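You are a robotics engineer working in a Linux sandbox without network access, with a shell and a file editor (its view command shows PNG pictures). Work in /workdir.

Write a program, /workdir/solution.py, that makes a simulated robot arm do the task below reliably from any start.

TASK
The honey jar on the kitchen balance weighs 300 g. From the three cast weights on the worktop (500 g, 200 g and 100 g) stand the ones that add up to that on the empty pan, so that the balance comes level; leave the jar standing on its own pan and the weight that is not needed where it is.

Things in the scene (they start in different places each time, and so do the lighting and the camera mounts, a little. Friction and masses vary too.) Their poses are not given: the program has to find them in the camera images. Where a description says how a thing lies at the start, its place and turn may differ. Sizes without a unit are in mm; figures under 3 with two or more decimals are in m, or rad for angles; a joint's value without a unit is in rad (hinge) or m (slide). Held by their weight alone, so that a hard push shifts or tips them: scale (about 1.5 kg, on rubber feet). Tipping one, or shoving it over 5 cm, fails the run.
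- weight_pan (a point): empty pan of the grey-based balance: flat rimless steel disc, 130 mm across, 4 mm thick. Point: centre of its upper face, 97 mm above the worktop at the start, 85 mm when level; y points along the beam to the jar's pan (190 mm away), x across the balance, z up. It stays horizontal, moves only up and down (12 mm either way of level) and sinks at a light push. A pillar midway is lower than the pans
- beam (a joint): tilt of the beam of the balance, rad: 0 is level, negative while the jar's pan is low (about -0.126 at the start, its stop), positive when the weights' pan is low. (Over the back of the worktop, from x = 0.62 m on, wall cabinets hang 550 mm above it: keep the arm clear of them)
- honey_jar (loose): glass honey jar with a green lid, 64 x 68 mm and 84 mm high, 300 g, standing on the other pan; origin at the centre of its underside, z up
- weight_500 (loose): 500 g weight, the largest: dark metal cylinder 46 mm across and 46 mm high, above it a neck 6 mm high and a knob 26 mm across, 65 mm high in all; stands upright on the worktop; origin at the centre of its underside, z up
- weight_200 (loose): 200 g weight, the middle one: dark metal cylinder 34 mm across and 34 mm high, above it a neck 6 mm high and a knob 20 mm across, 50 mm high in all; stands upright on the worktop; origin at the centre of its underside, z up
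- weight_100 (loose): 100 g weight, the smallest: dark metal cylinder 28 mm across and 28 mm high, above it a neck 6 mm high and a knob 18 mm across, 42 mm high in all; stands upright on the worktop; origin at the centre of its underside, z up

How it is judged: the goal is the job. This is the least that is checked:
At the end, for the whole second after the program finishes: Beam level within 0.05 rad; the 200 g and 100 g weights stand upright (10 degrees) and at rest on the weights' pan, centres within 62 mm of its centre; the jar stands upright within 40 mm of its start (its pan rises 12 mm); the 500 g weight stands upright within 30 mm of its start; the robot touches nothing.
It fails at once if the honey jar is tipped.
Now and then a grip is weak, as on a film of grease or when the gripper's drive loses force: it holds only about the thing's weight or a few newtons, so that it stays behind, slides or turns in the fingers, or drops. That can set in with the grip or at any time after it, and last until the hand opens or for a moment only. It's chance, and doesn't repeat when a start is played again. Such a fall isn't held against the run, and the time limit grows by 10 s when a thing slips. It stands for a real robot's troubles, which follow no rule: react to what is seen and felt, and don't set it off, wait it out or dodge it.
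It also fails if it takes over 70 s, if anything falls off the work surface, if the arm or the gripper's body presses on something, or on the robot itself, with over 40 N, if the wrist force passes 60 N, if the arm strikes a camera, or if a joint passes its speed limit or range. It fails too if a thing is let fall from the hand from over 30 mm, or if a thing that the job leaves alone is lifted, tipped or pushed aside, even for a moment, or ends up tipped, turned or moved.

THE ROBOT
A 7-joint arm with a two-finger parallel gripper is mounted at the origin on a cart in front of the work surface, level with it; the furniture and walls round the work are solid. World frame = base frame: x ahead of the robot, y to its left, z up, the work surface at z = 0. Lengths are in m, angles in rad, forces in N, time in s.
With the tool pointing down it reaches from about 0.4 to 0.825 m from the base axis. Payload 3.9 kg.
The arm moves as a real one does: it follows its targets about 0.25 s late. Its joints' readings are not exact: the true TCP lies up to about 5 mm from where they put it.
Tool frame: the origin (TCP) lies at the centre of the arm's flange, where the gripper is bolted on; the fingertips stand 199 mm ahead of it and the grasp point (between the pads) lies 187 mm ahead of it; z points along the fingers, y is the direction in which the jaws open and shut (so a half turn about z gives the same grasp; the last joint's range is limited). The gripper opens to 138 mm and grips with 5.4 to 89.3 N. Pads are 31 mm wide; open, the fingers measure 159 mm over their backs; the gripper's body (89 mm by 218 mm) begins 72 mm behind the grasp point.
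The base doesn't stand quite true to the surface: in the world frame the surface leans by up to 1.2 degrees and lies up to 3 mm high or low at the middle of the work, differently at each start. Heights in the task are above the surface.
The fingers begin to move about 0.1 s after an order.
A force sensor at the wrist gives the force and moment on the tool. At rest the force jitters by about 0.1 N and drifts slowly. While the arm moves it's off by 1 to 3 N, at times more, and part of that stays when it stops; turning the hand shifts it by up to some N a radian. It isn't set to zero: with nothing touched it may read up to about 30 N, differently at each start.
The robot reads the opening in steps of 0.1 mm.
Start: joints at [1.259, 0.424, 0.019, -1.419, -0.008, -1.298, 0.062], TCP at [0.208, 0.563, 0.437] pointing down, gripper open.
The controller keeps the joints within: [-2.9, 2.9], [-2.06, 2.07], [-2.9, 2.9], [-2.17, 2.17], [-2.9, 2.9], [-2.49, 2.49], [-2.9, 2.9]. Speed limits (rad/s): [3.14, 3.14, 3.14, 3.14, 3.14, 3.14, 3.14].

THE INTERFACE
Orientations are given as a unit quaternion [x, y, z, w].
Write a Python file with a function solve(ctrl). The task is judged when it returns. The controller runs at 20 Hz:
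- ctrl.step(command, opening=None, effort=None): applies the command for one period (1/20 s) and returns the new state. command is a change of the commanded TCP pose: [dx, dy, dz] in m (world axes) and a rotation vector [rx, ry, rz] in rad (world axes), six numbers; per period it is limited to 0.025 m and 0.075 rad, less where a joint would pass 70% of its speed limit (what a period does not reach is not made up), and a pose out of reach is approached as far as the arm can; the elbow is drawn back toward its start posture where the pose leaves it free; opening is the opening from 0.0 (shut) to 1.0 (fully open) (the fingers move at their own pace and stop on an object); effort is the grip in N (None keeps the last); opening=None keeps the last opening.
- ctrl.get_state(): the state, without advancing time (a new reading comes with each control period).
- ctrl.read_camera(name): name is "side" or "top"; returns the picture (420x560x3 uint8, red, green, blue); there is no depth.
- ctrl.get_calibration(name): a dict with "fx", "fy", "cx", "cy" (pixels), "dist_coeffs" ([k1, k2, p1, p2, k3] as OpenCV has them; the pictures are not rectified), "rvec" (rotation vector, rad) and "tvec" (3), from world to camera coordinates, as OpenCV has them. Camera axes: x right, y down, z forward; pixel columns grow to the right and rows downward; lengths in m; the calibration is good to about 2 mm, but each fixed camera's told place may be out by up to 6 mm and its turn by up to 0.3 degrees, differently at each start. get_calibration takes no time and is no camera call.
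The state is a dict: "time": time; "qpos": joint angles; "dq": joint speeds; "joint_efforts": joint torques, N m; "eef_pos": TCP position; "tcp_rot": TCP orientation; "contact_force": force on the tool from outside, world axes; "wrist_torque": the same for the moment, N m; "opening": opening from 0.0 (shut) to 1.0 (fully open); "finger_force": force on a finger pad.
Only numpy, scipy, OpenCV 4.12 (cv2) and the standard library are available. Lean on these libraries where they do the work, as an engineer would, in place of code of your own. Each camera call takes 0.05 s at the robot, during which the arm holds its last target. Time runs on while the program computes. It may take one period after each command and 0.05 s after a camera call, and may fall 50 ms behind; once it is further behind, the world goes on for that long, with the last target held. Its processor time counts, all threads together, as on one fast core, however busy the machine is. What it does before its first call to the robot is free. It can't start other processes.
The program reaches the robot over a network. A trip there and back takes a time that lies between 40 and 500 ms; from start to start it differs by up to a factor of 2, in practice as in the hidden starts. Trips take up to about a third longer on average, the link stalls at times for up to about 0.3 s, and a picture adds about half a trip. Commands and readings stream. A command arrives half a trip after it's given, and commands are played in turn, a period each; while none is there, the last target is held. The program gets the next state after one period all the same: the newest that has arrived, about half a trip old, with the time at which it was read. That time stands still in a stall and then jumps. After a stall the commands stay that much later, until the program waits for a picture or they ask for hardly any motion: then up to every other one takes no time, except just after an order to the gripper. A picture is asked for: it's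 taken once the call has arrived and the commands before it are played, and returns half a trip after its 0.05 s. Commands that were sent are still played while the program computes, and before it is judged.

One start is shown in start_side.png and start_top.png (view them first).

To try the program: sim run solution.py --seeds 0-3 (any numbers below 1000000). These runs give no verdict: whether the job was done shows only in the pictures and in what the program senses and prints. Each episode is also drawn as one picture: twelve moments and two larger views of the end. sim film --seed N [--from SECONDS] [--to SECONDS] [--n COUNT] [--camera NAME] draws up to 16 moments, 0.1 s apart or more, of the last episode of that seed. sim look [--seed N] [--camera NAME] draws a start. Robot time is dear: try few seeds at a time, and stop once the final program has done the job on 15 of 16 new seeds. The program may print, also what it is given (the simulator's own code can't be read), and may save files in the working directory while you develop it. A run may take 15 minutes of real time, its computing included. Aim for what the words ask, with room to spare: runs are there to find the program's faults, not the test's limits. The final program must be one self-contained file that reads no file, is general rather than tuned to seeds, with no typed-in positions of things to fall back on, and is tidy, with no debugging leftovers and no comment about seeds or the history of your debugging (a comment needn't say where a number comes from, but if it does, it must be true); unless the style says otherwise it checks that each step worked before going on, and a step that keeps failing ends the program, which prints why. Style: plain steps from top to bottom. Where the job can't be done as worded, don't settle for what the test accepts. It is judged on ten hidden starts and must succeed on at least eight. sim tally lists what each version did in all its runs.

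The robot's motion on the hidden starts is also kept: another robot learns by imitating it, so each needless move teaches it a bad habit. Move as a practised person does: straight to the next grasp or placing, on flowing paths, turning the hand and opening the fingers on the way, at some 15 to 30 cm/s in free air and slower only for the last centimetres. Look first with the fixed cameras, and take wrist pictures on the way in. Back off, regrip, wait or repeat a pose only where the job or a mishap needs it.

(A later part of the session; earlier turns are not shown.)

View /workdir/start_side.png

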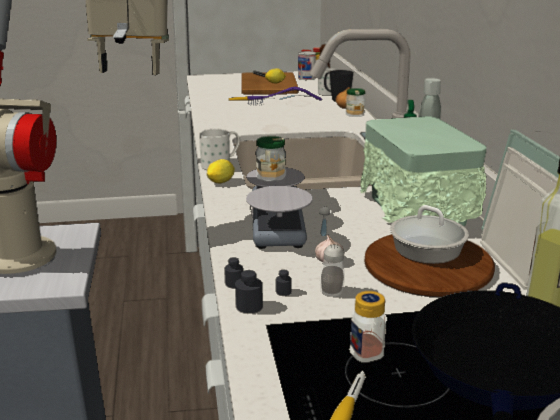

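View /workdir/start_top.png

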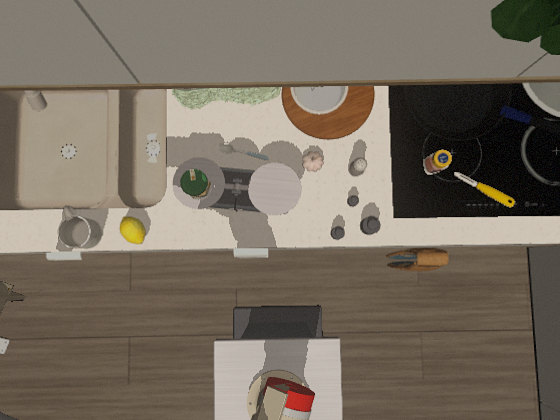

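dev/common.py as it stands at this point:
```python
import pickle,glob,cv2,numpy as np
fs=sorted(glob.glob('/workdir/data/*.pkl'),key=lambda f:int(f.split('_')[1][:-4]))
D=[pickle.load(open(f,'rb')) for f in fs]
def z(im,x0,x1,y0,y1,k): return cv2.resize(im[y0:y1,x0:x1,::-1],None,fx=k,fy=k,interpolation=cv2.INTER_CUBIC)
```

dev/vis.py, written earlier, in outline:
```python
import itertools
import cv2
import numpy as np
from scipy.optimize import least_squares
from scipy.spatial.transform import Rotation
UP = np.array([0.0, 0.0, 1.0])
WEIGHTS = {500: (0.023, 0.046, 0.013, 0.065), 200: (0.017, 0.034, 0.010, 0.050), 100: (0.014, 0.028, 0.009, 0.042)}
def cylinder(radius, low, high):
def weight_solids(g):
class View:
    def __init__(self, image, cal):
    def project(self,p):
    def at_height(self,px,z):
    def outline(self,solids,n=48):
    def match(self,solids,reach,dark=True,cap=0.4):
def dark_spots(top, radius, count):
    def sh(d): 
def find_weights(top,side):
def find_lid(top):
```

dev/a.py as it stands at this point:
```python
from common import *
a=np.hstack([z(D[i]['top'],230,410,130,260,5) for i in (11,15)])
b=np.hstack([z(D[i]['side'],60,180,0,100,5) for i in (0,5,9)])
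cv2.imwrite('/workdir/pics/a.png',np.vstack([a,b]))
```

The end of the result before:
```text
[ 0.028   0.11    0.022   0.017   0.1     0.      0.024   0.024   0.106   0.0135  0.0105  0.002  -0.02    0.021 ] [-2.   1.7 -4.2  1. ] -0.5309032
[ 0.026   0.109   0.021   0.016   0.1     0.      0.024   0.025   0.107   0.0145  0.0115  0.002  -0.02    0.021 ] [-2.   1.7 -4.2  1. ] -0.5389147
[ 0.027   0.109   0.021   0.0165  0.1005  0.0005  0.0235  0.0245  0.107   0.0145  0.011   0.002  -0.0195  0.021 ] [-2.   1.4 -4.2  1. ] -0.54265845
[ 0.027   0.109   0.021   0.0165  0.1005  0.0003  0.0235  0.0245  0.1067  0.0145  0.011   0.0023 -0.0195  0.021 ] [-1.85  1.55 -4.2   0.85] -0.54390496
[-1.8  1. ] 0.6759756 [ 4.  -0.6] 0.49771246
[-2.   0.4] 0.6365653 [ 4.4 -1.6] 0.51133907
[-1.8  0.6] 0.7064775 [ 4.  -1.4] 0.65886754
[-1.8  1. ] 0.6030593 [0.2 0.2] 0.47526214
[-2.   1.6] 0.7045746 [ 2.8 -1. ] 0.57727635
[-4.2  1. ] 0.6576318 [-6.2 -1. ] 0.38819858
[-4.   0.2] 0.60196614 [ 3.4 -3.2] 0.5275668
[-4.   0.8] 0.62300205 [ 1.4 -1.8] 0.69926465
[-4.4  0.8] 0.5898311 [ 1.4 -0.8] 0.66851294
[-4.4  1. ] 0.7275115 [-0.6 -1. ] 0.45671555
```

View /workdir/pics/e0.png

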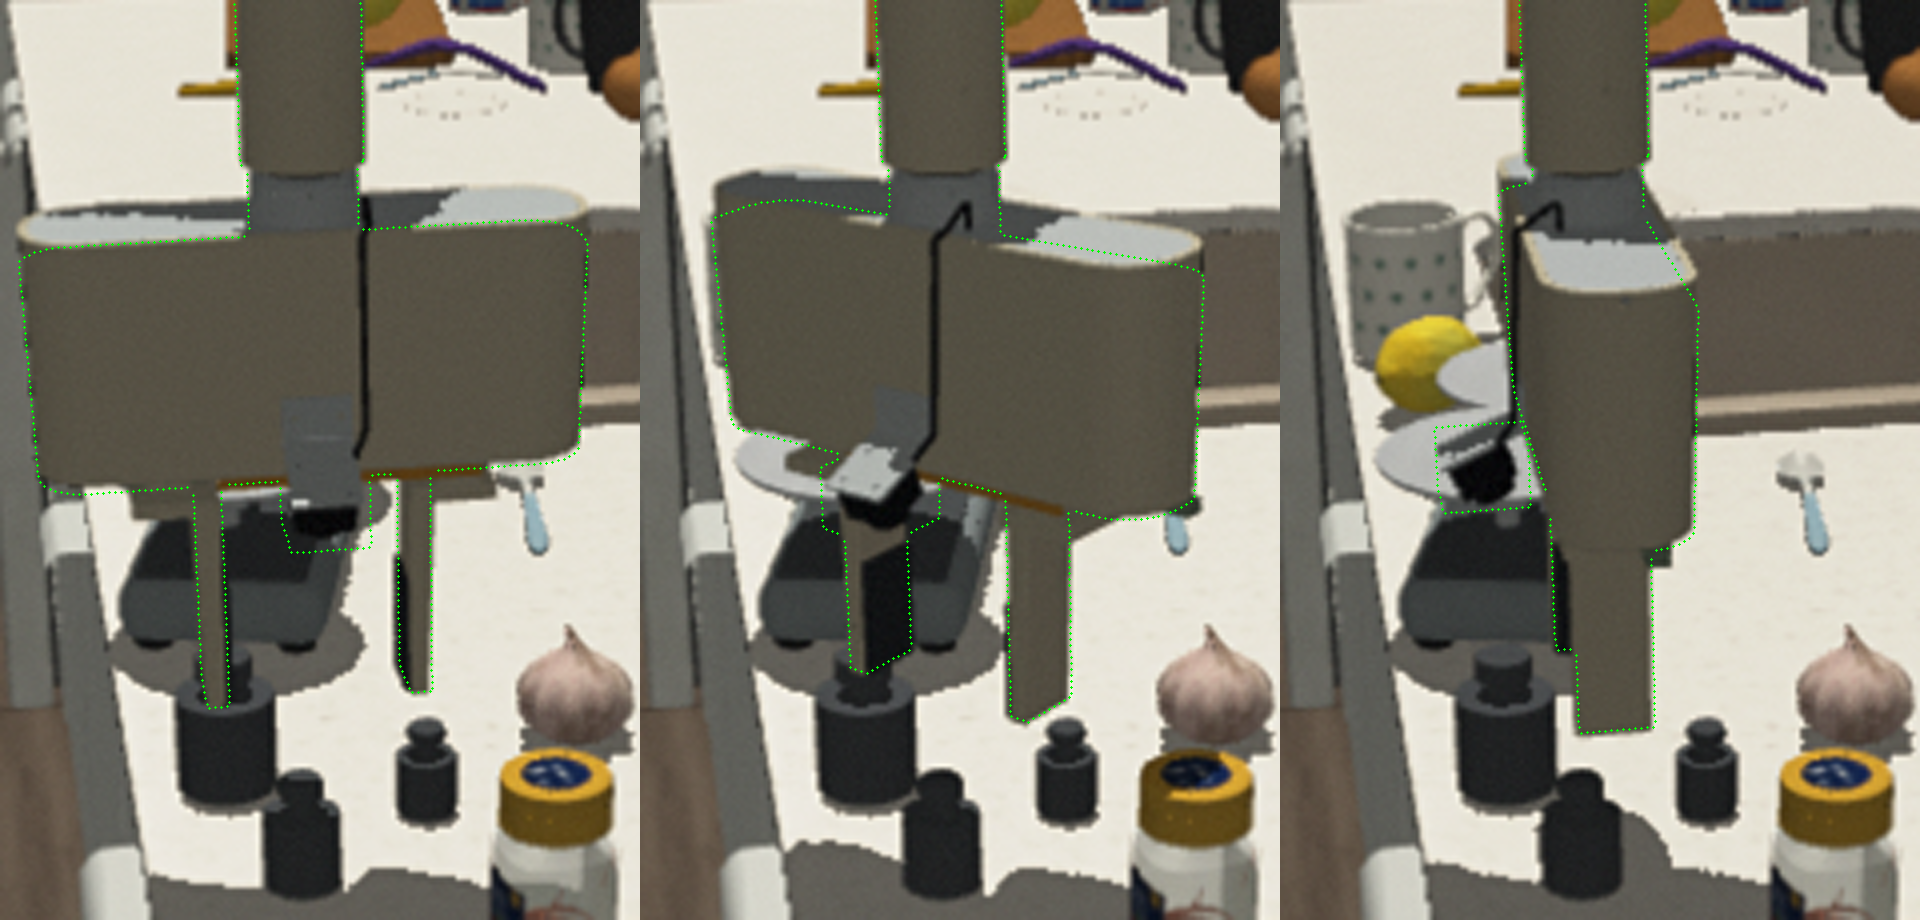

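```bash
cd /workdir; cat > dev/d.py <<'E'
from common import *
from vis import *
np.set_printoptions(precision=4,suppress=True,linewidth=200)
# kinematics fit
E=[pickle.load(open(f,'rb')) for f in sorted(glob.glob('/workdir/ex/*.pkl'))]
S=[s for e in E for _,_,s in e['log'][::5]]
def fk(q,L,sg):
    R=Rotation.identity();p=np.zeros(3);out=[]
    for i in range(7):
        R=R*Rotation.from_rotvec(np.array([0,0,1.] if i%2==0 else [0,1.,0])*q[i]*sg[i])
        if i%2==0: p=p+R.apply([0,0,L[i//2]]); out.append(p)
    return out,R
for sg in ([1,1,1,-1,1,-1,1],[1,1,1,-1,-1,-1,1],[1,1,-1,-1,1,-1,1],[1,1,-1,-1,-1,-1,1]):
    r=least_squares(lambda L: np.concatenate([fk(s['qpos'],L,sg)[0][-1]-s['eef_pos'] for s in S]),[.3,.4,.4,.15]); print(sg,r.x,np.abs(r.fun).max())
# spice lid triangulation
def tri(top,side,a,b):
    return least_squares(lambda p: np.r_[top.project(p)[0]-a,side.project(p)[0]-b],[.5,-.2,.1]).x
H=[]
for i,d in enumerate(D):
    top=View(d['top'],d['top_cal']);side=View(d['side'],d['side_cal'])
    c=[]
    for v,(x0,x1,y0,y1) in ((top,(390,480,130,220)),(side,(290,440,260,330))):
        m=cv2.inRange(cv2.cvtColor(v.image,cv2.COLOR_RGB2HSV),(100,90,40),(125,255,255))[y0:y1,x0:x1]
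        m=cv2.morphologyEx(m,cv2.MORPH_CLOSE,np.ones((3,3)))
        n,l,st,ce=cv2.connectedComponentsWithStats(m); 
        k=[j for j in range(1,n) if st[j,4]>25 and st[j,2]>=st[j,3]-2]
        k=max(k,key=lambda j:st[j,4]) if k else 0
        c.append(ce[k]+[x0,y0])
    print(i,tri(top,side,*c))
d=D[15];top=View(d['top'],d['top_cal']);side=View(d['side'],d['side_cal'])
print('shaker',tri(top,side,[230+(1545-900)/5-.5,130+160/5-.5],[170+283/1.6,110+(1375-1152)/1.6]))
print('garlic',tri(top,side,[230+(1297-900)/5-.5,130+140/5-.5],[170+280/1.6,110+(1347-1152)/1.6]))
d=D[11];top=View(d['top'],d['top_cal']);side=View(d['side'],d['side_cal'])
print('shaker',tri(top,side,[230+(673)/5-.5,130+215/5-.5],[200+(1878-1440)/3,170+(670-390)/3]))
E
python3 dev/d.py
```

```text
[1, 1, 1, -1, 1, -1, 1] [-0.3536  0.3468  0.4664 -0.6197] 0.03410971900961429
[1, 1, 1, -1, -1, -1, 1] [0.2566 0.4542 0.4117 0.1184] 0.03739681611260248
[1, 1, -1, -1, 1, -1, 1] [-0.7287  0.3152  0.4248 -1.0247] 0.10689244491078072
[1, 1, -1, -1, -1, -1, 1] [-2.5791  1.253  -0.015  -1.7783] 0.21712199293995765
0 [ 0.5265 -0.355   0.0989]
1 [ 0.6028 -0.4037  0.0919]
2 [ 0.583  -0.4224  0.098 ]
3 [ 0.5227 -0.3542  0.0991]
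4 [ 0.5258 -0.3888  0.1012]
5 [ 0.5867 -0.355   0.0967]
6 [ 0.5742 -0.3915  0.106 ]
7 [ 0.5509 -0.4012  0.0973]
8 [ 0.5823 -0.4074  0.0941]
9 [ 0.5672 -0.353   0.1005]
10 [ 0.5624 -0.4018  0.1215]
11 [ 0.5725 -0.3612  0.1044]
12 [ 0.5548 -0.3793  0.1056]
13 [ 0.5964 -0.3429  0.0991]
14 [ 0.5739 -0.3599  0.0984]
15 [ 0.599  -0.3656  0.107 ]
16 [ 0.525  -0.3638  0.0905]
17 [ 0.5769 -0.3884  0.0919]
18 [ 0.5296 -0.4086  0.1033]
19 [ 0.5888 -0.4028  0.094 ]
shaker [ 0.589 -0.215  0.082]
garlic [ 0.6088 -0.0911  0.0567]
shaker [ 0.5848 -0.2202  0.091 ]
```

```bash
cd /workdir; cat > solution.py <<'E'
"""Balance the 300 g honey jar with the 200 g and the 100 g weight.

Things are found by matching their outlines in the two fixed cameras. Above the first weight
the hand is sighted too, which ties both cameras to the arm's own readings.
Lengths are in m. The hand's position is that of the point midway between its fingertips.
"""
import itertools
from collections import namedtuple

import cv2
import numpy as np
from scipy.optimize import least_squares
from scipy.spatial.transform import Rotation

UP = np.array([0.0, 0.0, 1.0])
PERIOD = 0.05

Weight = namedtuple("Weight", "grams radius shoulder knob_radius height grip_height")
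W500 = Weight(500, 0.023, 0.046, 0.013, 0.065, None)
W200 = Weight(200, 0.017, 0.034, 0.010, 0.050, 0.019)
W100 = Weight(100, 0.014, 0.028, 0.009, 0.042, 0.017)
PAN_RADIUS = 0.065
PAN_START = 0.097         # height of the empty pan
PAN_SINK = 0.012          # how far it sinks until the beam is level
BEAM_ARM = 0.095
LID_RADIUS = 0.030
LID_HEIGHT = 0.157
SPACING = 0.052           # between the two weights on the pan

TIP = 0.199               # flange to fingertips
FULL_GAP = 0.138
PAD_HALF_WIDTH = 0.0155
FINGER_THICKNESS = 0.011
JAW_ROOM = 0.008          # between each open pad and the weight
GRIP_FORCE = 30.0
SPEED = 0.28
TURN_SPEED = 1.2
TRIES = 4


class Failed(Exception):
    """The job cannot go on."""


# ---------------------------------------------------------------- shapes: lists of convex solids

def circle(count):
    angles = (np.arange(count) + 0.5) * 2 * np.pi / count
    return np.c_[np.cos(angles), np.sin(angles), np.zeros(count)]


def cylinder(radius, low, high):
    return np.vstack([radius * circle(32) + z * UP for z in (low, high)])


def box(xs, ys, zs):
    return np.array(list(itertools.product(xs, ys, zs)))


def weight_shape(weight, foot):
    return [cylinder(weight.radius, 0, weight.shoulder) + foot,
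            cylinder(weight.knob_radius, weight.shoulder + 0.006, weight.height) + foot]


def pan_shape(centre):
    return [cylinder(PAN_RADIUS, -0.004, 0) + centre]


def hand_shapes(state):
    """The hand as the arm reads it: the top face of its housing, all of it, and the forearm."""
    def section(half_x, half_y, z):
        return 0.021 * circle(32) + np.sign(circle(32)) * [half_x - 0.021, half_y - 0.021, 0] + z * UP

    def in_world(solid):
        return Rotation.from_quat(state["tcp_rot"]).apply(solid) + state["eef_pos"]

    face = section(0.027, 0.109, 0.003)
    jaw = state["opening"] * FULL_GAP / 2 + np.array([0.002, FINGER_THICKNESS])
    hand = [np.vstack([face, section(0.0245, 0.107, 0.1005)]), cylinder(0.023, -0.12, 0.003)]
    hand += [box((-0.0145, 0.0145), side * jaw, (0.09, TIP)) for side in (-1, 1)]
    wrist = in_world(-0.155 * UP)
    outward = unit(wrist * [1, 1, 0])
    across = np.cross(UP, outward)
    forearm = [wrist + box((-0.04, 0.04), (-0.07, 0.07), (-0.03, 0.03)) @ [outward, across, UP],
               wrist + np.array([(x, y, -0.7 * x) for x in (0, -0.3) for y in (-0.045, 0.045)])
               @ [outward, across, UP]]
    return [in_world(face)], [in_world(solid) for solid in hand], forearm


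def unit(vector):
    return vector / max(np.linalg.norm(vector), 1e-9)


def heading(yaw):
    return np.array([np.cos(yaw), np.sin(yaw), 0.0])


# ---------------------------------------------------------------- seeing

class Camera:
    """A fixed camera and its latest picture."""

    def __init__(self, ctrl, name):
        self.ctrl, self.name = ctrl, name
        cal = ctrl.get_calibration(name)
        self.matrix = np.array([[cal["fx"], 0, cal["cx"]], [0, cal["fy"], cal["cy"]], [0, 0, 1]])
        self.distortion = np.array(cal["dist_coeffs"], float)
        self.rvec, self.tvec = np.array(cal["rvec"], float), np.array(cal["tvec"], float)
        self.rotation = cv2.Rodrigues(self.rvec)[0]

    def look(self):
        self.image = self.ctrl.read_camera(self.name)
        self.colour = np.log(cv2.GaussianBlur(self.image.astype(np.float32), (0, 0), 0.6) + 20)
        self.grey = cv2.cvtColor(self.colour, cv2.COLOR_RGB2GRAY)

    def project(self, points):
        pixels = cv2.projectPoints(np.reshape(points, (-1, 3)), self.rvec, self.tvec, self.matrix, self.distortion)[0]
        return pixels.reshape(np.shape(points)[:-1] + (2,))

    def point_at(self, pixel, height):
        """The point at this height that is seen at this pixel."""
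        flat = cv2.undistortPoints(np.array([[pixel]], float), self.matrix, self.distortion)
        ray = np.append(flat, 1) @ self.rotation
        centre = -self.tvec @ self.rotation
        return centre + ray * (height - centre[2]) / ray[2]

    def scale(self, point):
        """Pixels per metre at a point."""
        return self.matrix[0, 0] / (self.rotation @ point + self.tvec)[2]

    def correct(self, point, shift):
        """Move the camera's told place so that the point shifts by this many pixels."""
        self.tvec[:2] += shift / self.scale(point)

    def outline(self, shape, hidden_by=()):
        """Pixels on the visible outline of a shape, and their outward normals."""
        hulls = [cv2.convexHull(self.project(solid).astype(np.float32))[:, 0] for solid in [*shape, *hidden_by]]
        pixels, normals = [], []
        for hull in hulls[:len(shape)]:
            edges = np.roll(hull, -1, axis=0) - hull
            lengths = np.linalg.norm(edges, axis=1)
            starts = np.cumsum(lengths) - lengths
            along = np.arange(0.5, lengths.sum(), 1.5)
            edge = np.searchsorted(starts, along) - 1
            tangents = edges[edge] / lengths[edge, None]
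            points = hull[edge] + tangents * (along - starts[edge])[:, None]
            seen = [all(cv2.pointPolygonTest(other, point, True) < -0.7 for other in hulls if other is not hull)
                    for point in points.tolist()]
            pixels.append(points[seen])
            normals.append(tangents[seen, ::-1] * [1, -1])
        return np.vstack(pixels), np.vstack(normals)

    def match(self, shape, reach, dark=True, hidden_by=(), around=(0.0, 0.0)):
        """The pixel shift that best lays a shape's outline on edges, and its score (up to 1)."""
        pixels, normals = self.outline(shape, hidden_by)
        best = np.array(around)
        if len(pixels) < 8:
            return best, 0.0
        for span, step in ((reach, 1.0), (0.8, 0.2)):
            shifts = best + pixel_grid(span, step)
            outside, inside = (sample(self.grey if dark else self.colour, shifts[:, None] + pixels + d * normals)
                               for d in (0.8, -0.8))
            contrast = outside - inside if dark else np.linalg.norm(outside - inside, axis=2)
            scores = np.tanh(contrast / 0.35).mean(axis=1)
            index = np.argmax(scores - 0.02 * np.sum((shifts - around) ** 2, axis=1) / reach ** 2)
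            best = shifts[index]
        return best, scores[index]


def pixel_grid(span, step):
    ticks = np.arange(-span, span + step / 2, step)
    return np.stack(np.meshgrid(ticks, ticks), axis=-1).reshape(-1, 2)


def sample(image, pixels):
    return cv2.remap(image, pixels.astype(np.float32), None, cv2.INTER_LINEAR, borderMode=cv2.BORDER_REPLICATE)


def triangulate(top, side, pixels):
    return least_squares(lambda p: np.r_[top.project(p), side.project(p)] - np.ravel(pixels),
                         top.point_at(pixels[0], 0.0), method="lm").x


def dark_spots(top, weight, level):
    """Places on a level where the top picture has a dark patch no wider than the weight."""
    width = 2 * int((weight.radius + 0.007) * top.scale(level * UP)) + 1
    disc = cv2.getStructuringElement(cv2.MORPH_ELLIPSE, (width, width))
    depth = np.minimum(cv2.morphologyEx(top.grey, cv2.MORPH_BLACKHAT, disc), 0.6)
    depth = cv2.GaussianBlur(depth, (0, 0), width / 5)
    peaks = np.argwhere((depth == cv2.dilate(depth, np.ones((9, 9)))) & (depth > 0.12))
    peaks = sorted(peaks, key=lambda peak: -depth[tuple(peak)])[:16]
    middle = weight.shoulder / 2
    return [top.point_at(peak[::-1], level + middle) - middle * UP for peak in peaks]


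def find_weight(top, weight, level, taken):
    """Where the top picture best shows this weight upright on a level: (score, foot)."""
    best = (0.0, None)
    for foot in dark_spots(top, weight, level):
        if all(np.linalg.norm((foot - other)[:2]) > 0.022 for other in taken):
            shift, score = top.match(weight_shape(weight, foot), 3)
            if score > best[0]:
                best = (score, top.point_at(top.project(foot) + shift, level))
    return best


def find_pan(top):
    """The empty pan is the plain disc one beam's length from the jar's green lid."""
    green = cv2.inRange(cv2.cvtColor(top.image, cv2.COLOR_RGB2HSV), (45, 80, 40), (85, 255, 255)) / np.float32(255)
    distance = np.hypot(*np.mgrid[-24:25, -24:25]) / top.scale(LID_HEIGHT * UP)
    inner, outer = distance < LID_RADIUS, abs(distance - 1.4 * LID_RADIUS) < 0.2 * LID_RADIUS
    _, score, _, pixel = cv2.minMaxLoc(cv2.filter2D(green, -1, inner / inner.sum() - outer / outer.sum()))
    if score < 0.4:
        raise Failed("the honey jar is not to be seen")
    jar = top.point_at(pixel, LID_HEIGHT) + (PAN_START - LID_HEIGHT) * UP

    scale = top.scale(jar)
    centres = pixel_grid(100, 1.0)
    centres = top.project(jar) + centres[abs(np.linalg.norm(centres, axis=1) / scale - 2 * BEAM_ARM) < 0.03]
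    beyond, rim, within = (sample(top.colour, centres[:, None] + (PAN_RADIUS * scale + d) * circle(40)[:, :2])
                           for d in (1.2, -1.2, -4.0))
    edge, rough = (np.tanh(np.linalg.norm(ring - rim, axis=2) / 0.15).mean(axis=1) for ring in (beyond, within))
    pan = top.point_at(centres[np.argmax(edge - rough)], PAN_START)
    return top.point_at(top.project(pan) + top.match(pan_shape(pan), 2, dark=False)[0], PAN_START)


def survey(top, side):
    """The pixels, in both cameras, of each weight's foot and of the pan's centre."""
    top.look()
    side.look()
    feet = {}
    for weight in (W500, W200, W100):
        score, feet[weight] = find_weight(top, weight, 0.0, list(feet.values()))
        if score < 0.45:
            raise Failed(f"the {weight.grams} g weight is not to be seen")
    shapes = {weight: weight_shape(weight, foot) for weight, foot in feet.items()}
    common, _ = side.match(sum(shapes.values(), []), 11)
    pixels = {}
    for weight, foot in feet.items():
        others = [solid for other in feet if other != weight for solid in shapes[other]]
        shift, _ = side.match(shapes[weight], 1, hidden_by=others, around=common)
        pixels[weight] = (top.project(foot), side.project(foot) + shift)
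    pan = find_pan(top)
    shift, score = side.match(pan_shape(pan), 7, dark=False, around=common)
    if score < 0.35:
        raise Failed("the two cameras do not agree on the empty pan")
    return pixels, (top.project(pan), side.project(pan) + shift)


def clutter_distance(top, feet):
    """Per pixel of the top picture, the distance to whatever stands out from the worktop."""
    around = np.vstack([top.project(foot + 0.045 * circle(24)) for foot in feet])
    worktop = np.median(sample(top.colour, around[None])[0], axis=0)
    difference = top.colour - worktop
    shade = difference.mean(axis=2)
    tinted = difference[..., 0] - difference[..., 1] > 0.07
    clutter = (tinted | (shade < -0.45)) & (shade > -1.5)
    clutter = cv2.morphologyEx(clutter.astype(np.uint8), cv2.MORPH_OPEN, np.ones((4, 4)))
    for foot in feet:
        cv2.fillConvexPoly(clutter, top.project(foot + 0.02 * UP + 0.032 * circle(16)).astype(np.int32), 0)
    return cv2.distanceTransform(1 - clutter, cv2.DIST_L2, 3) / top.scale(np.zeros(3))


def sight_hand(arm, top, side):
    """Correct both cameras so that they see the resting hand where the arm reads it."""
    top.look()
    state = arm.read()
    side.look()
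    face, _, forearm = hand_shapes(state)
    shift, top_score = top.match(face, 7, dark=False, hidden_by=forearm)
    if top_score > 0.15:
        top.correct(state["eef_pos"], shift)
    _, hand, _ = hand_shapes(arm.read())
    shift, side_score = side.match(hand, 10, dark=False)
    if side_score < 0.35:
        raise Failed("the side camera does not see the hand where it should be")
    side.correct(arm.tip_reading() + 0.08 * UP, shift)


# ---------------------------------------------------------------- moving

class Arm:
    """The arm with its hand pointing down; tip and yaw are the commanded pose."""

    def __init__(self, ctrl):
        self.ctrl = ctrl
        self.read()
        self.tip = self.tip_reading()
        x_axis = Rotation.from_quat(self.state["tcp_rot"]).as_matrix()[:, 0]
        self.yaw = np.arctan2(x_axis[1], x_axis[0])

    def read(self):
        self.state = self.ctrl.get_state()
        return self.state

    def tip_reading(self):
        return self.state["eef_pos"] + Rotation.from_quat(self.state["tcp_rot"]).apply(TIP * UP)

    def gap(self):
        return self.state["opening"] * FULL_GAP

    def step(self, tip, yaw, gap=None):
        command = np.r_[tip - self.tip, 0, 0, yaw - self.yaw]
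        self.state = self.ctrl.step(command, None if gap is None else gap / FULL_GAP, GRIP_FORCE)
        self.tip, self.yaw = tip, yaw

    def wait(self, done, seconds, gap=None):
        """Hold the pose until done() or for so long; tells whether it came true."""
        for _ in range(round(seconds / PERIOD)):
            self.step(self.tip, self.yaw, gap)
            if done():
                return True
        return False

    def glide(self, corners, yaw=None, gap=None, rounding=0.035, holding=0.0):
        """Follow a path with rounded corners in one flowing move, turning and setting the jaws
        on the way. Breaks off, and returns False, if the jaws come closer than `holding`."""
        path = rounded([self.tip, *corners], rounding)
        steps = np.diff(path, axis=0)
        lengths = np.linalg.norm(steps, axis=1)
        travel = np.cumsum(np.r_[0, np.linalg.norm(steps[:, :2], axis=1) + 0.05 * lengths])
        progress = travel / travel[-1]
        progress = progress ** 2 * (3 - 2 * progress)
        yaws = self.yaw + progress * (0.0 if yaw is None else yaw - self.yaw)
        times = timing(steps, np.diff(yaws))
        first_gap = self.gap()
        for t in np.linspace(0, times[-1], int(times[-1] / PERIOD) + 2)[1:]:
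            *tip, turn, share = (np.interp(t, times, values) for values in (*path.T, yaws, progress))
            self.step(np.array(tip), turn, None if gap is None else first_gap + share * (gap - first_gap))
            if self.gap() < holding:
                return False
        return True

    def arrive(self, tolerance):
        """Let the hand catch up with its target."""
        if not self.wait(lambda: np.linalg.norm(self.tip_reading() - self.tip) < tolerance, 0.8):
            miss = self.tip - self.tip_reading()
            if np.linalg.norm(miss) > 0.012:
                raise Failed("the hand does not reach its target")


def rounded(corners, rounding):
    """Points about 1 mm apart along straight lines joined by curves."""
    corners = corners[:1] + [b for a, b in zip(corners, corners[1:]) if np.linalg.norm(b - a) > 1e-4]
    points = [corners[0]]
    u = np.linspace(0, 1, 60)[:, None]
    for before, corner, after in zip(corners, corners[1:], corners[2:]):
        enter = corner + unit(before - corner) * min(rounding, np.linalg.norm(points[-1] - corner))
        share = 1.0 if after is corners[-1] else 0.5
        leave = corner + unit(after - corner) * min(rounding, share * np.linalg.norm(after - corner))
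        points += list((1 - u) ** 2 * enter + 2 * u * (1 - u) * corner + u ** 2 * leave)
    points = np.array(points + [corners[-1]])
    along = np.cumsum(np.r_[0, np.linalg.norm(np.diff(points, axis=0), axis=1)])
    even = np.linspace(0, along[-1], int(along[-1] / 0.001) + 3)
    return np.column_stack([np.interp(even, along, values) for values in points.T])


def timing(steps, turns):
    """The time at each point of a path: brisk, slower in bends, gentle at its end."""
    lengths = np.maximum(np.linalg.norm(steps, axis=1), 1e-9)
    bends = np.linalg.norm(np.gradient(steps / lengths[:, None], axis=0), axis=1) / lengths
    limit = np.minimum(np.sqrt(0.9 / (bends + 1e-6)), TURN_SPEED * lengths / (abs(turns) + 1e-9))
    squares = np.r_[0, np.minimum(limit, SPEED)[1:] ** 2, 0]
    along = np.cumsum(np.r_[0, lengths])
    speeding, braking = 2 * 0.7 * along, 2 * 0.35 * along
    squares = np.minimum.accumulate(squares - speeding) + speeding
    squares = np.minimum.accumulate((squares + braking)[::-1])[::-1] - braking
    speeds = np.sqrt(np.maximum(squares, 1e-12))
    return np.cumsum(np.r_[0, 2 * lengths / (speeds[1:] + speeds[:-1])])


def at_height(point, height):
    return np.r_[point[:2], height]
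E
cat > dev/t2.py <<'E'
from common import *
import sys,time; sys.path.insert(0,'/workdir')
from solution import *
np.set_printoptions(precision=3,suppress=True,linewidth=200)
class C:
    def __init__(s,d,cal=None): s.d=d; s.cal=cal
    def get_calibration(s,n): return s.cal[n] if s.cal else s.d[n+'_cal']
    def read_camera(s,n): return s.d[n]
if __name__=='__main__':
  T=[]
  for i,d in enumerate(D):
    c=C(d);top=Camera(c,'top');side=Camera(c,'side');t=time.process_time()
    px,pp=survey(top,side); feet={w:triangulate(top,side,p) for w,p in px.items()}; pan=triangulate(top,side,pp)
    cd=clutter_distance(top,list(feet.values()))
    t=time.process_time()-t
    print(i,'%.2f'%t,*feet.values(),pan,[round(float(find_weight(top,w,0,[])[0]),2) for w in feet],[round(float(find_weight(top,w,0,[feet[w]])[0]),2) for w in feet])
    im=d['top'].copy(); im[cd==0]=im[cd==0]//2+np.array([127,0,0],np.uint8); T.append(z(im,270,410,120,260,2.7))
  cv2.imwrite('/workdir/pics/a.png',np.vstack([np.hstack(T[i:i+5]) for i in range(0,20,5)]))
  A=[]
  for f in sorted(glob.glob('/workdir/ex/*.pkl')):
    e=pickle.load(open(f,'rb'));B=[]
    for s in e['shots'][1:]:
        c=C(s,e['cal']);top=Camera(c,'top');side=Camera(c,'side');top.look();side.look()
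        face,hand,fore=hand_shapes(s['state']); a=top.match(face,7,False,fore); print(*a,*side.match(hand,10,False))
        im=z(s['top'],300,440,110,290,2.7)
        for q in top.outline(face,fore)[0]+a[0]: cv2.circle(im,tuple(np.round((q-[300,110]+0.5)*2.7-0.5).astype(int)),1,(0,255,0),-1)
        for q in top.outline(fore)[0]+a[0]: cv2.circle(im,tuple(np.round((q-[300,110]+0.5)*2.7-0.5).astype(int)),1,(255,0,0),-1)
        B.append(im)
    A.append(np.hstack(B))
  cv2.imwrite('/workdir/pics/b.png',np.vstack(A))
E
OMP_NUM_THREADS=1 python3 dev/t2.py
```

View /workdir/pics/a.png

View /workdir/pics/b.png

```text
0 0.17 [ 0.423 -0.149 -0.002] [ 0.444 -0.242 -0.003] [ 0.507 -0.187 -0.002] [0.445 0.02  0.104] [0.87, 0.9, 0.91] [0.51, 0.53, 0.78]
1 0.15 [ 0.443 -0.131 -0.008] [ 0.541 -0.162 -0.009] [ 0.425 -0.262 -0.008] [0.514 0.014 0.09 ] [0.85, 0.88, 0.88] [0.48, 0.62, 0.65]
2 0.15 [ 0.451 -0.25  -0.006] [ 0.454 -0.126 -0.007] [ 0.546 -0.249 -0.005] [0.508 0.023 0.094] [0.89, 0.89, 0.9] [0.46, 0.52, 0.73]
3 0.15 [ 0.427 -0.24  -0.001] [ 0.441 -0.103 -0.002] [ 0.495 -0.208 -0.001] [0.496 0.006 0.101] [0.84, 0.75, 0.89] [0.61, 0.54, 0.81]
4 0.14 [ 0.429 -0.249  0.   ] [ 0.519 -0.212 -0.001] [ 0.465 -0.159 -0.001] [0.47  0.043 0.101] [0.86, 0.87, 0.87] [0.38, 0.52, 0.71]
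5 0.15 [ 0.515 -0.186 -0.001] [ 0.419 -0.224 -0.002] [ 0.468 -0.139 -0.001] [0.505 0.047 0.104] [0.88, 0.87, 0.89] [0.43, 0.6, 0.66]
6 0.15 [ 0.44  -0.068  0.007] [ 0.426 -0.157  0.007] [ 0.474 -0.236  0.006] [0.455 0.055 0.104] [0.77, 0.79, 0.81] [0.43, 0.44, 0.6]
7 0.15 [ 0.454 -0.139 -0.002] [ 0.462 -0.222 -0.001] [ 0.462 -0.513 -0.002] [0.523 0.043 0.102] [0.88, 0.9, 0.72] [0.46, 0.56, 0.72]
8 0.15 [ 0.437 -0.171 -0.005] [ 0.464 -0.624 -0.002] [ 0.423 -0.239 -0.003] [ 0.547 -0.011  0.092] [0.89, 0.59, 0.88] [0.55, 0.56, 0.74]
9 0.14 [ 0.427 -0.158 -0.   ] [ 0.498 -0.2   -0.001] [ 0.437 -0.249  0.001] [ 0.54  -0.018  0.101] [0.86, 0.9, 0.9] [0.42, 0.6, 0.7]
10 0.14 [ 0.45  -0.145  0.005] [ 0.468 -0.232  0.004] [ 0.575 -0.178  0.004] [ 0.485 -0.005  0.105] [0.77, 0.83, 0.85] [0.45, 0.66, 0.74]
11 0.15 [ 0.537 -0.156  0.003] [ 0.473 -0.228  0.003] [ 0.408 -0.171  0.002] [ 0.485 -0.036  0.101] [0.89, 0.89, 0.83] [0.4, 0.55, 0.78]
12 0.14 [ 0.428 -0.157 -0.   ] [ 0.519 -0.15   0.001] [ 0.408 -0.274 -0.   ] [0.46  0.064 0.098] [0.86, 0.87, 0.89] [0.42, 0.59, 0.67]
13 0.15 [ 0.441 -0.235  0.   ] [ 0.435 -0.128 -0.001] [ 0.529 -0.22  -0.001] [ 0.488 -0.022  0.103] [0.81, 0.79, 0.84] [0.56, 0.45, 0.56]
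14 0.15 [ 0.552 -0.232 -0.006] [ 0.479 -0.23  -0.006] [ 0.453 -0.107 -0.007] [ 0.523 -0.005  0.09 ] [0.86, 0.87, 0.9] [0.46, 0.56, 0.8]
15 0.15 [ 0.527 -0.136  0.003] [ 0.452 -0.139  0.003] [ 0.462 -0.593  0.002] [ 0.456 -0.042  0.104] [0.89, 0.88, 0.71] [0.39, 0.6, 0.68]
16 0.16 [ 0.456 -0.147 -0.008] [ 0.488 -0.226 -0.009] [ 0.418 -0.201 -0.009] [0.442 0.029 0.093] [0.73, 0.76, 0.78] [0.44, 0.47, 0.59]
17 0.15 [ 0.419 -0.155 -0.009] [ 0.558 -0.214 -0.008] [ 0.429 -0.233 -0.009] [0.452 0.023 0.094] [0.81, 0.83, 0.87] [0.4, 0.52, 0.58]
18 0.15 [ 0.425 -0.126  0.002] [ 0.556 -0.239  0.003] [ 0.467 -0.19   0.003] [0.469 0.042 0.105] [0.91, 0.89, 0.9] [0.47, 0.53, 0.83]
19 0.14 [ 0.432 -0.104 -0.007] [ 0.523 -0.202 -0.007] [ 0.433 -0.251 -0.008] [ 0.456 -0.008  0.094] [0.84, 0.89, 0.89] [0.59, 0.56, 0.67]
[ 1.6 -0.8] 0.7685996 [-1.8 -0. ] 0.6945039
[-0.8 -5.4] 0.55267346 [-1.8 -0. ] 0.7429218
[-0.  -1.4] 0.56753916 [-1.6  0.8] 0.75694484
[0.2 0.6] 0.5708501 [-1.8  1. ] 0.6735636
[ 2.4 -0. ] 0.8227185 [-1.8  1.4] 0.7117806
[-6.8 -3.4] 0.3706105 [-4.2 -0.8] 0.63480926
[-4.4 -4.2] 0.50492877 [-4.  -0.2] 0.6601806
[-3.  3.] 0.58709544 [-4.   0.8] 0.68229824
[-0.8 -1.2] 0.7361646 [-4.6  0.6] 0.6328814
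[-5.2  7.4] 0.6849248 [-4.4  0.6] 0.6891012
```

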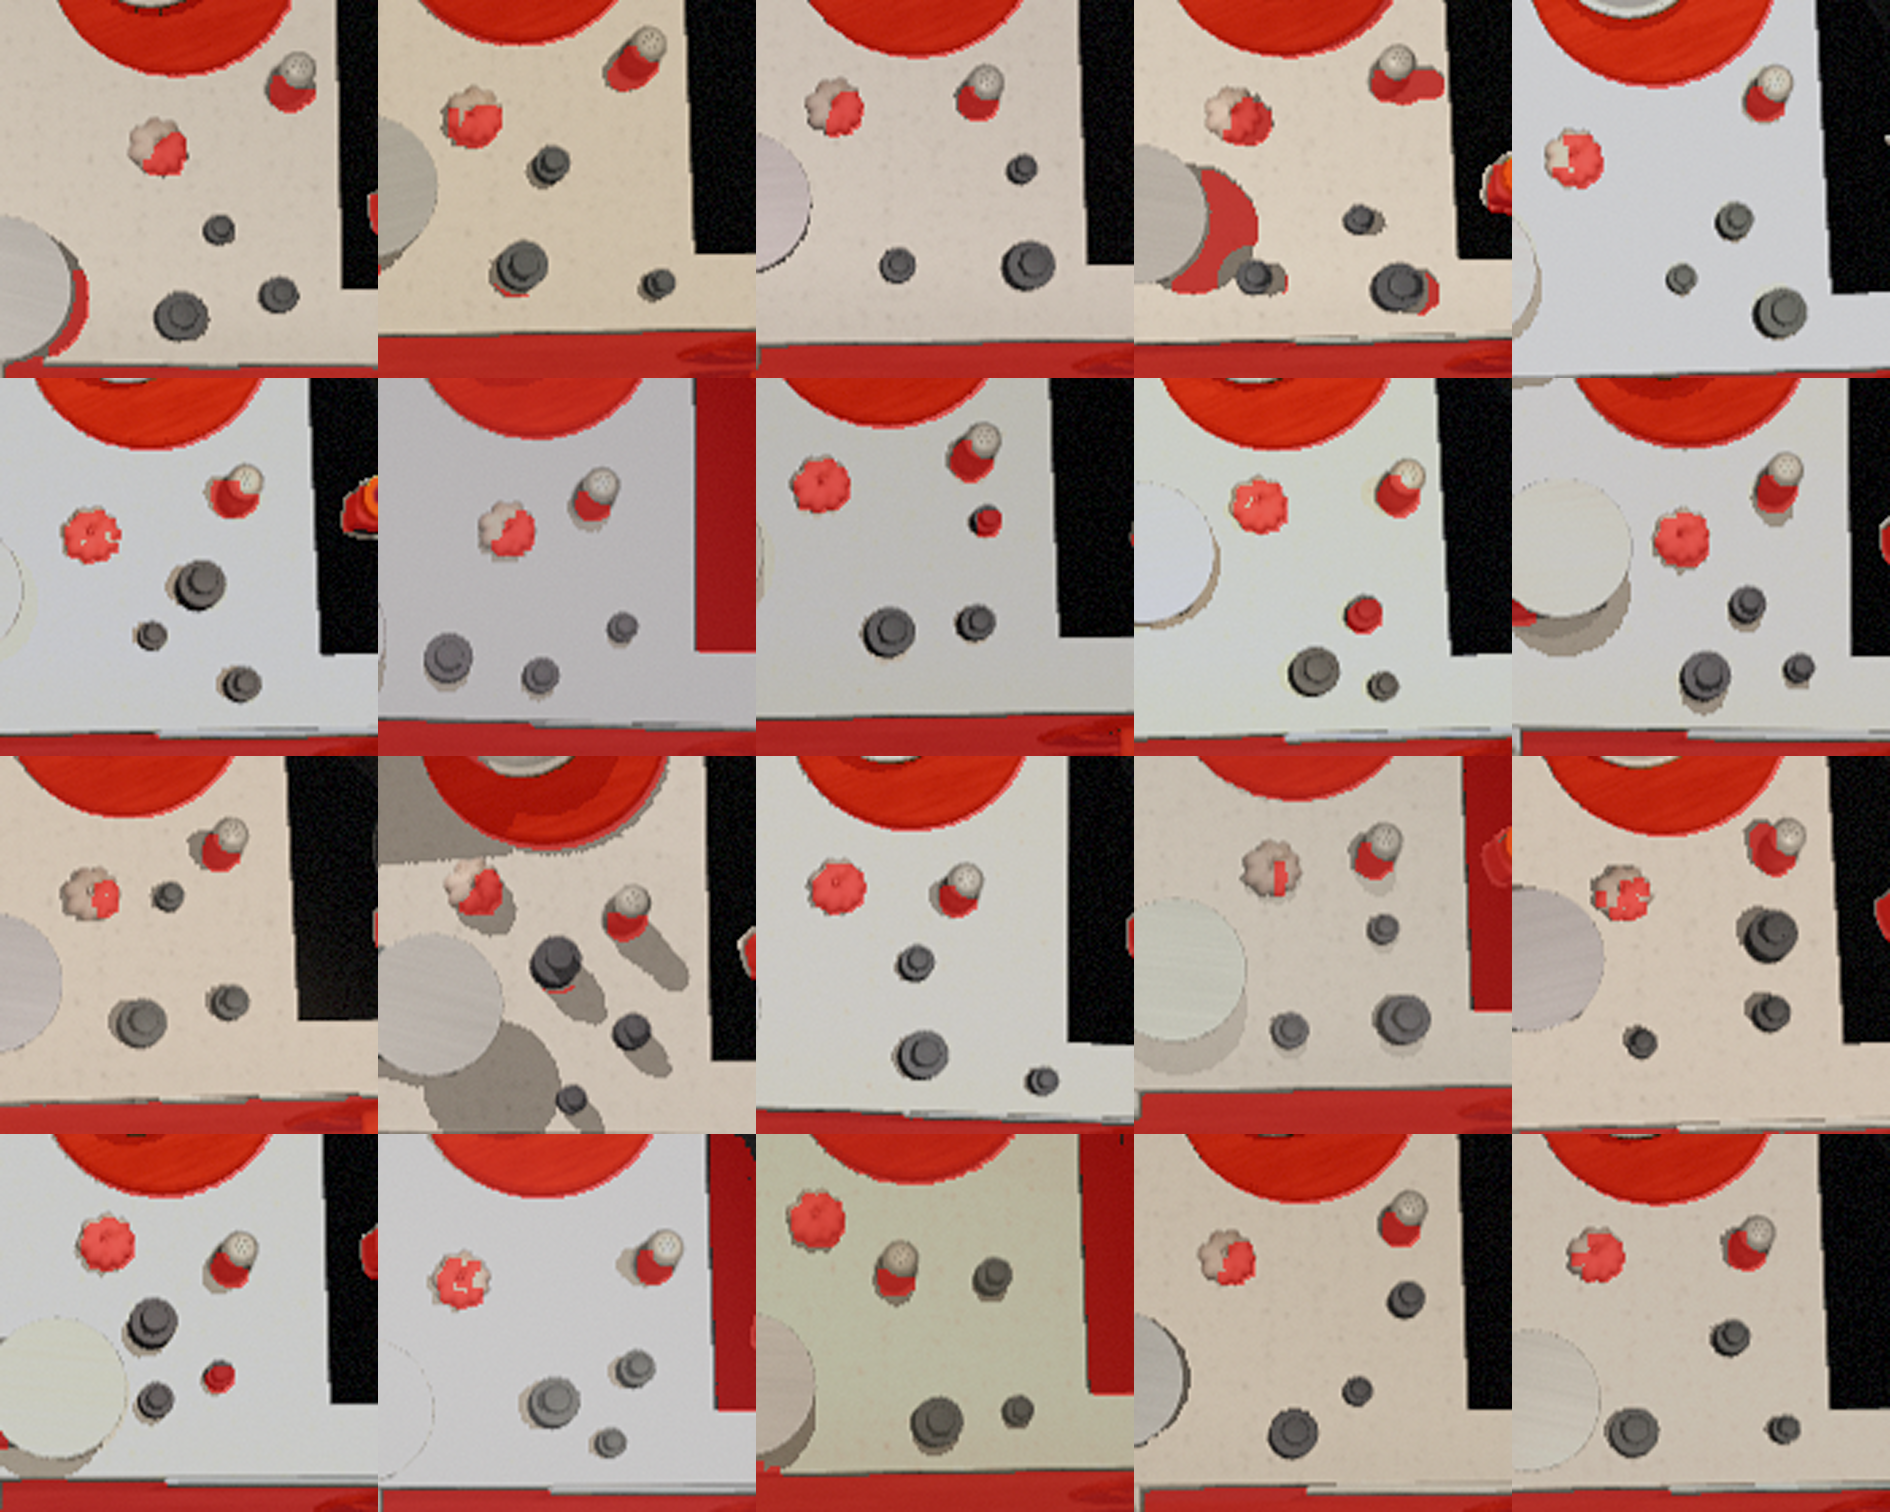

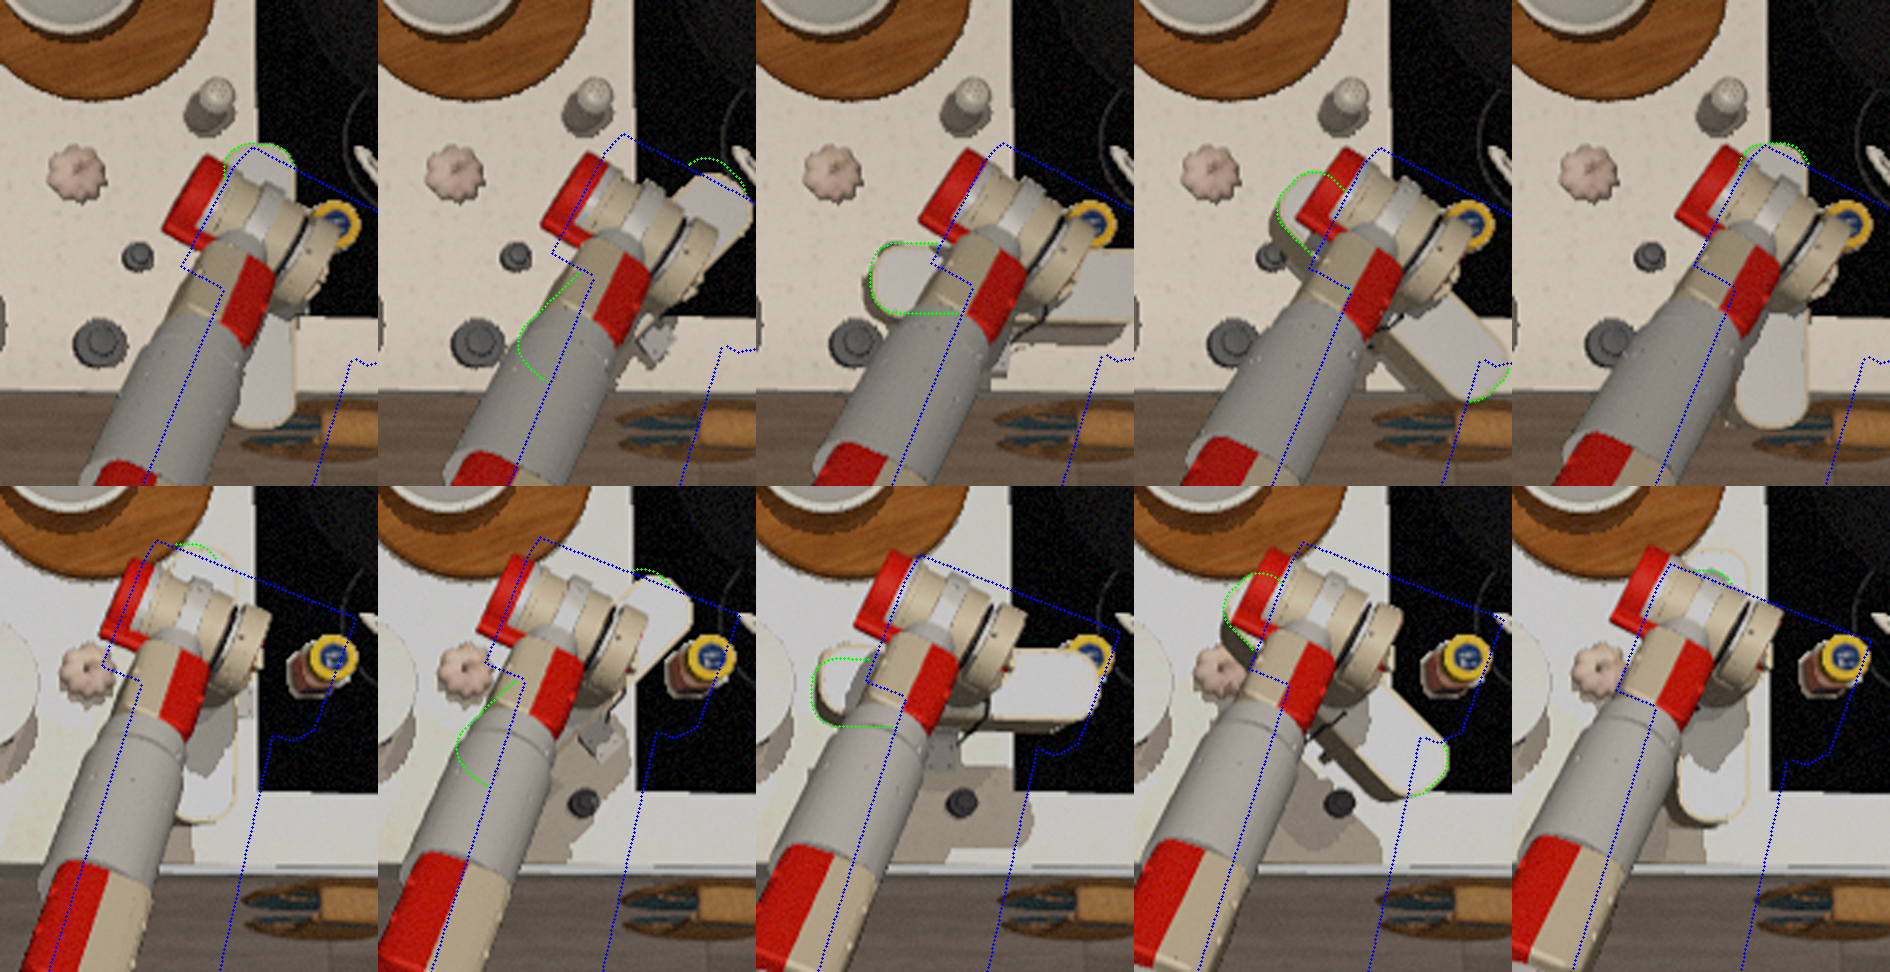

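```bash
cd /workdir; cat > dev/e.py <<'E'
from t2 import *
np.set_printoptions(precision=4,suppress=True,linewidth=200)
E=[pickle.load(open(f,'rb')) for f in sorted(glob.glob('/workdir/ex/*.pkl'))]
S=[s for e in E for _,_,s in e['log'][::7]]
def fk(q,L,sg):
    R=Rotation.identity();p=np.zeros(3);out=[]
    for i in range(7):
        R=R*Rotation.from_rotvec(np.array([0,0,1.] if i%2==0 else [0,1.,0])*q[i]*sg[i])
        if i%2==0: p=p+R.apply([0,0,L[i//2]])
        else: p=p+R.apply([0,L[4+i//2],0])
        out.append(p)
    return out,R
for sg in itertools.product([1],[1],[1,-1],[-1],[1,-1],[-1],[1,-1]):
    r=least_squares(lambda L: np.concatenate([fk(s['qpos'],L,sg)[0][-1]-s['eef_pos'] for s in S]),[.3,.4,.4,.15,0,0,0]); s=S[40]
    print(sg,r.x,np.abs(r.fun).max(),(fk(s['qpos'],r.x,sg)[1].inv()*Rotation.from_quat(s['tcp_rot'])).as_rotvec())
A=[]
for e in E:
  for s in e['shots'][1:4:2]:
    A.append(np.vstack([z(s['top'],310,410,120,220,4.8),z(s['side'],230,330,10,110,4.8)]))
cv2.imwrite('/workdir/pics/b.png',np.hstack(A))
E
OMP_NUM_THREADS=1 python3 dev/e.py
```

View /workdir/pics/b.png

```text
(1, 1, 1, -1, 1, -1, 1) [ 0.2339  0.5019  0.4061  0.1441  0.0656 -0.057  -0.0414] 1.0733491873082812e-10 [ 0.     -0.      3.1416]
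(1, 1, 1, -1, 1, -1, -1) [ 0.2339  0.5019  0.4061  0.1441  0.0656 -0.057  -0.0414] 1.088733547760512e-10 [ 0.     -0.      2.9767]
(1, 1, 1, -1, -1, -1, 1) [ 0.0888  0.5011  0.4066 -0.0019  0.0635 -0.1354  0.0396] 0.0017869303304798856 [ 0.0001 -0.0015 -3.1413]
(1, 1, 1, -1, -1, -1, -1) [ 0.0888  0.5011  0.4066 -0.0019  0.0635 -0.1354  0.0396] 0.001786930407716103 [-0.      0.0014  2.977 ]
(1, 1, -1, -1, 1, -1, 1) [-0.6289  0.4729  0.4284 -0.7513 -0.3631  0.311  -0.0074] 0.06804579685176329 [-0.0006  0.0077 -3.1293]
(1, 1, -1, -1, 1, -1, -1) [-0.6289  0.4729  0.4284 -0.7513 -0.3631  0.311  -0.0074] 0.06804579666826421 [-0.     -0.0074  2.989 ]
(1, 1, -1, -1, -1, -1, 1) [-1.9886  0.978   0.2279 -1.5913 -0.3564 -0.3276  0.5398] 0.1253976300993685 [-0.0005  0.0062 -3.129 ]
(1, 1, -1, -1, -1, -1, -1) [-1.9886  0.978   0.2279 -1.5913 -0.3564 -0.3276  0.5398] 0.12539763020343503 [ 0.     -0.006   2.9893]
```

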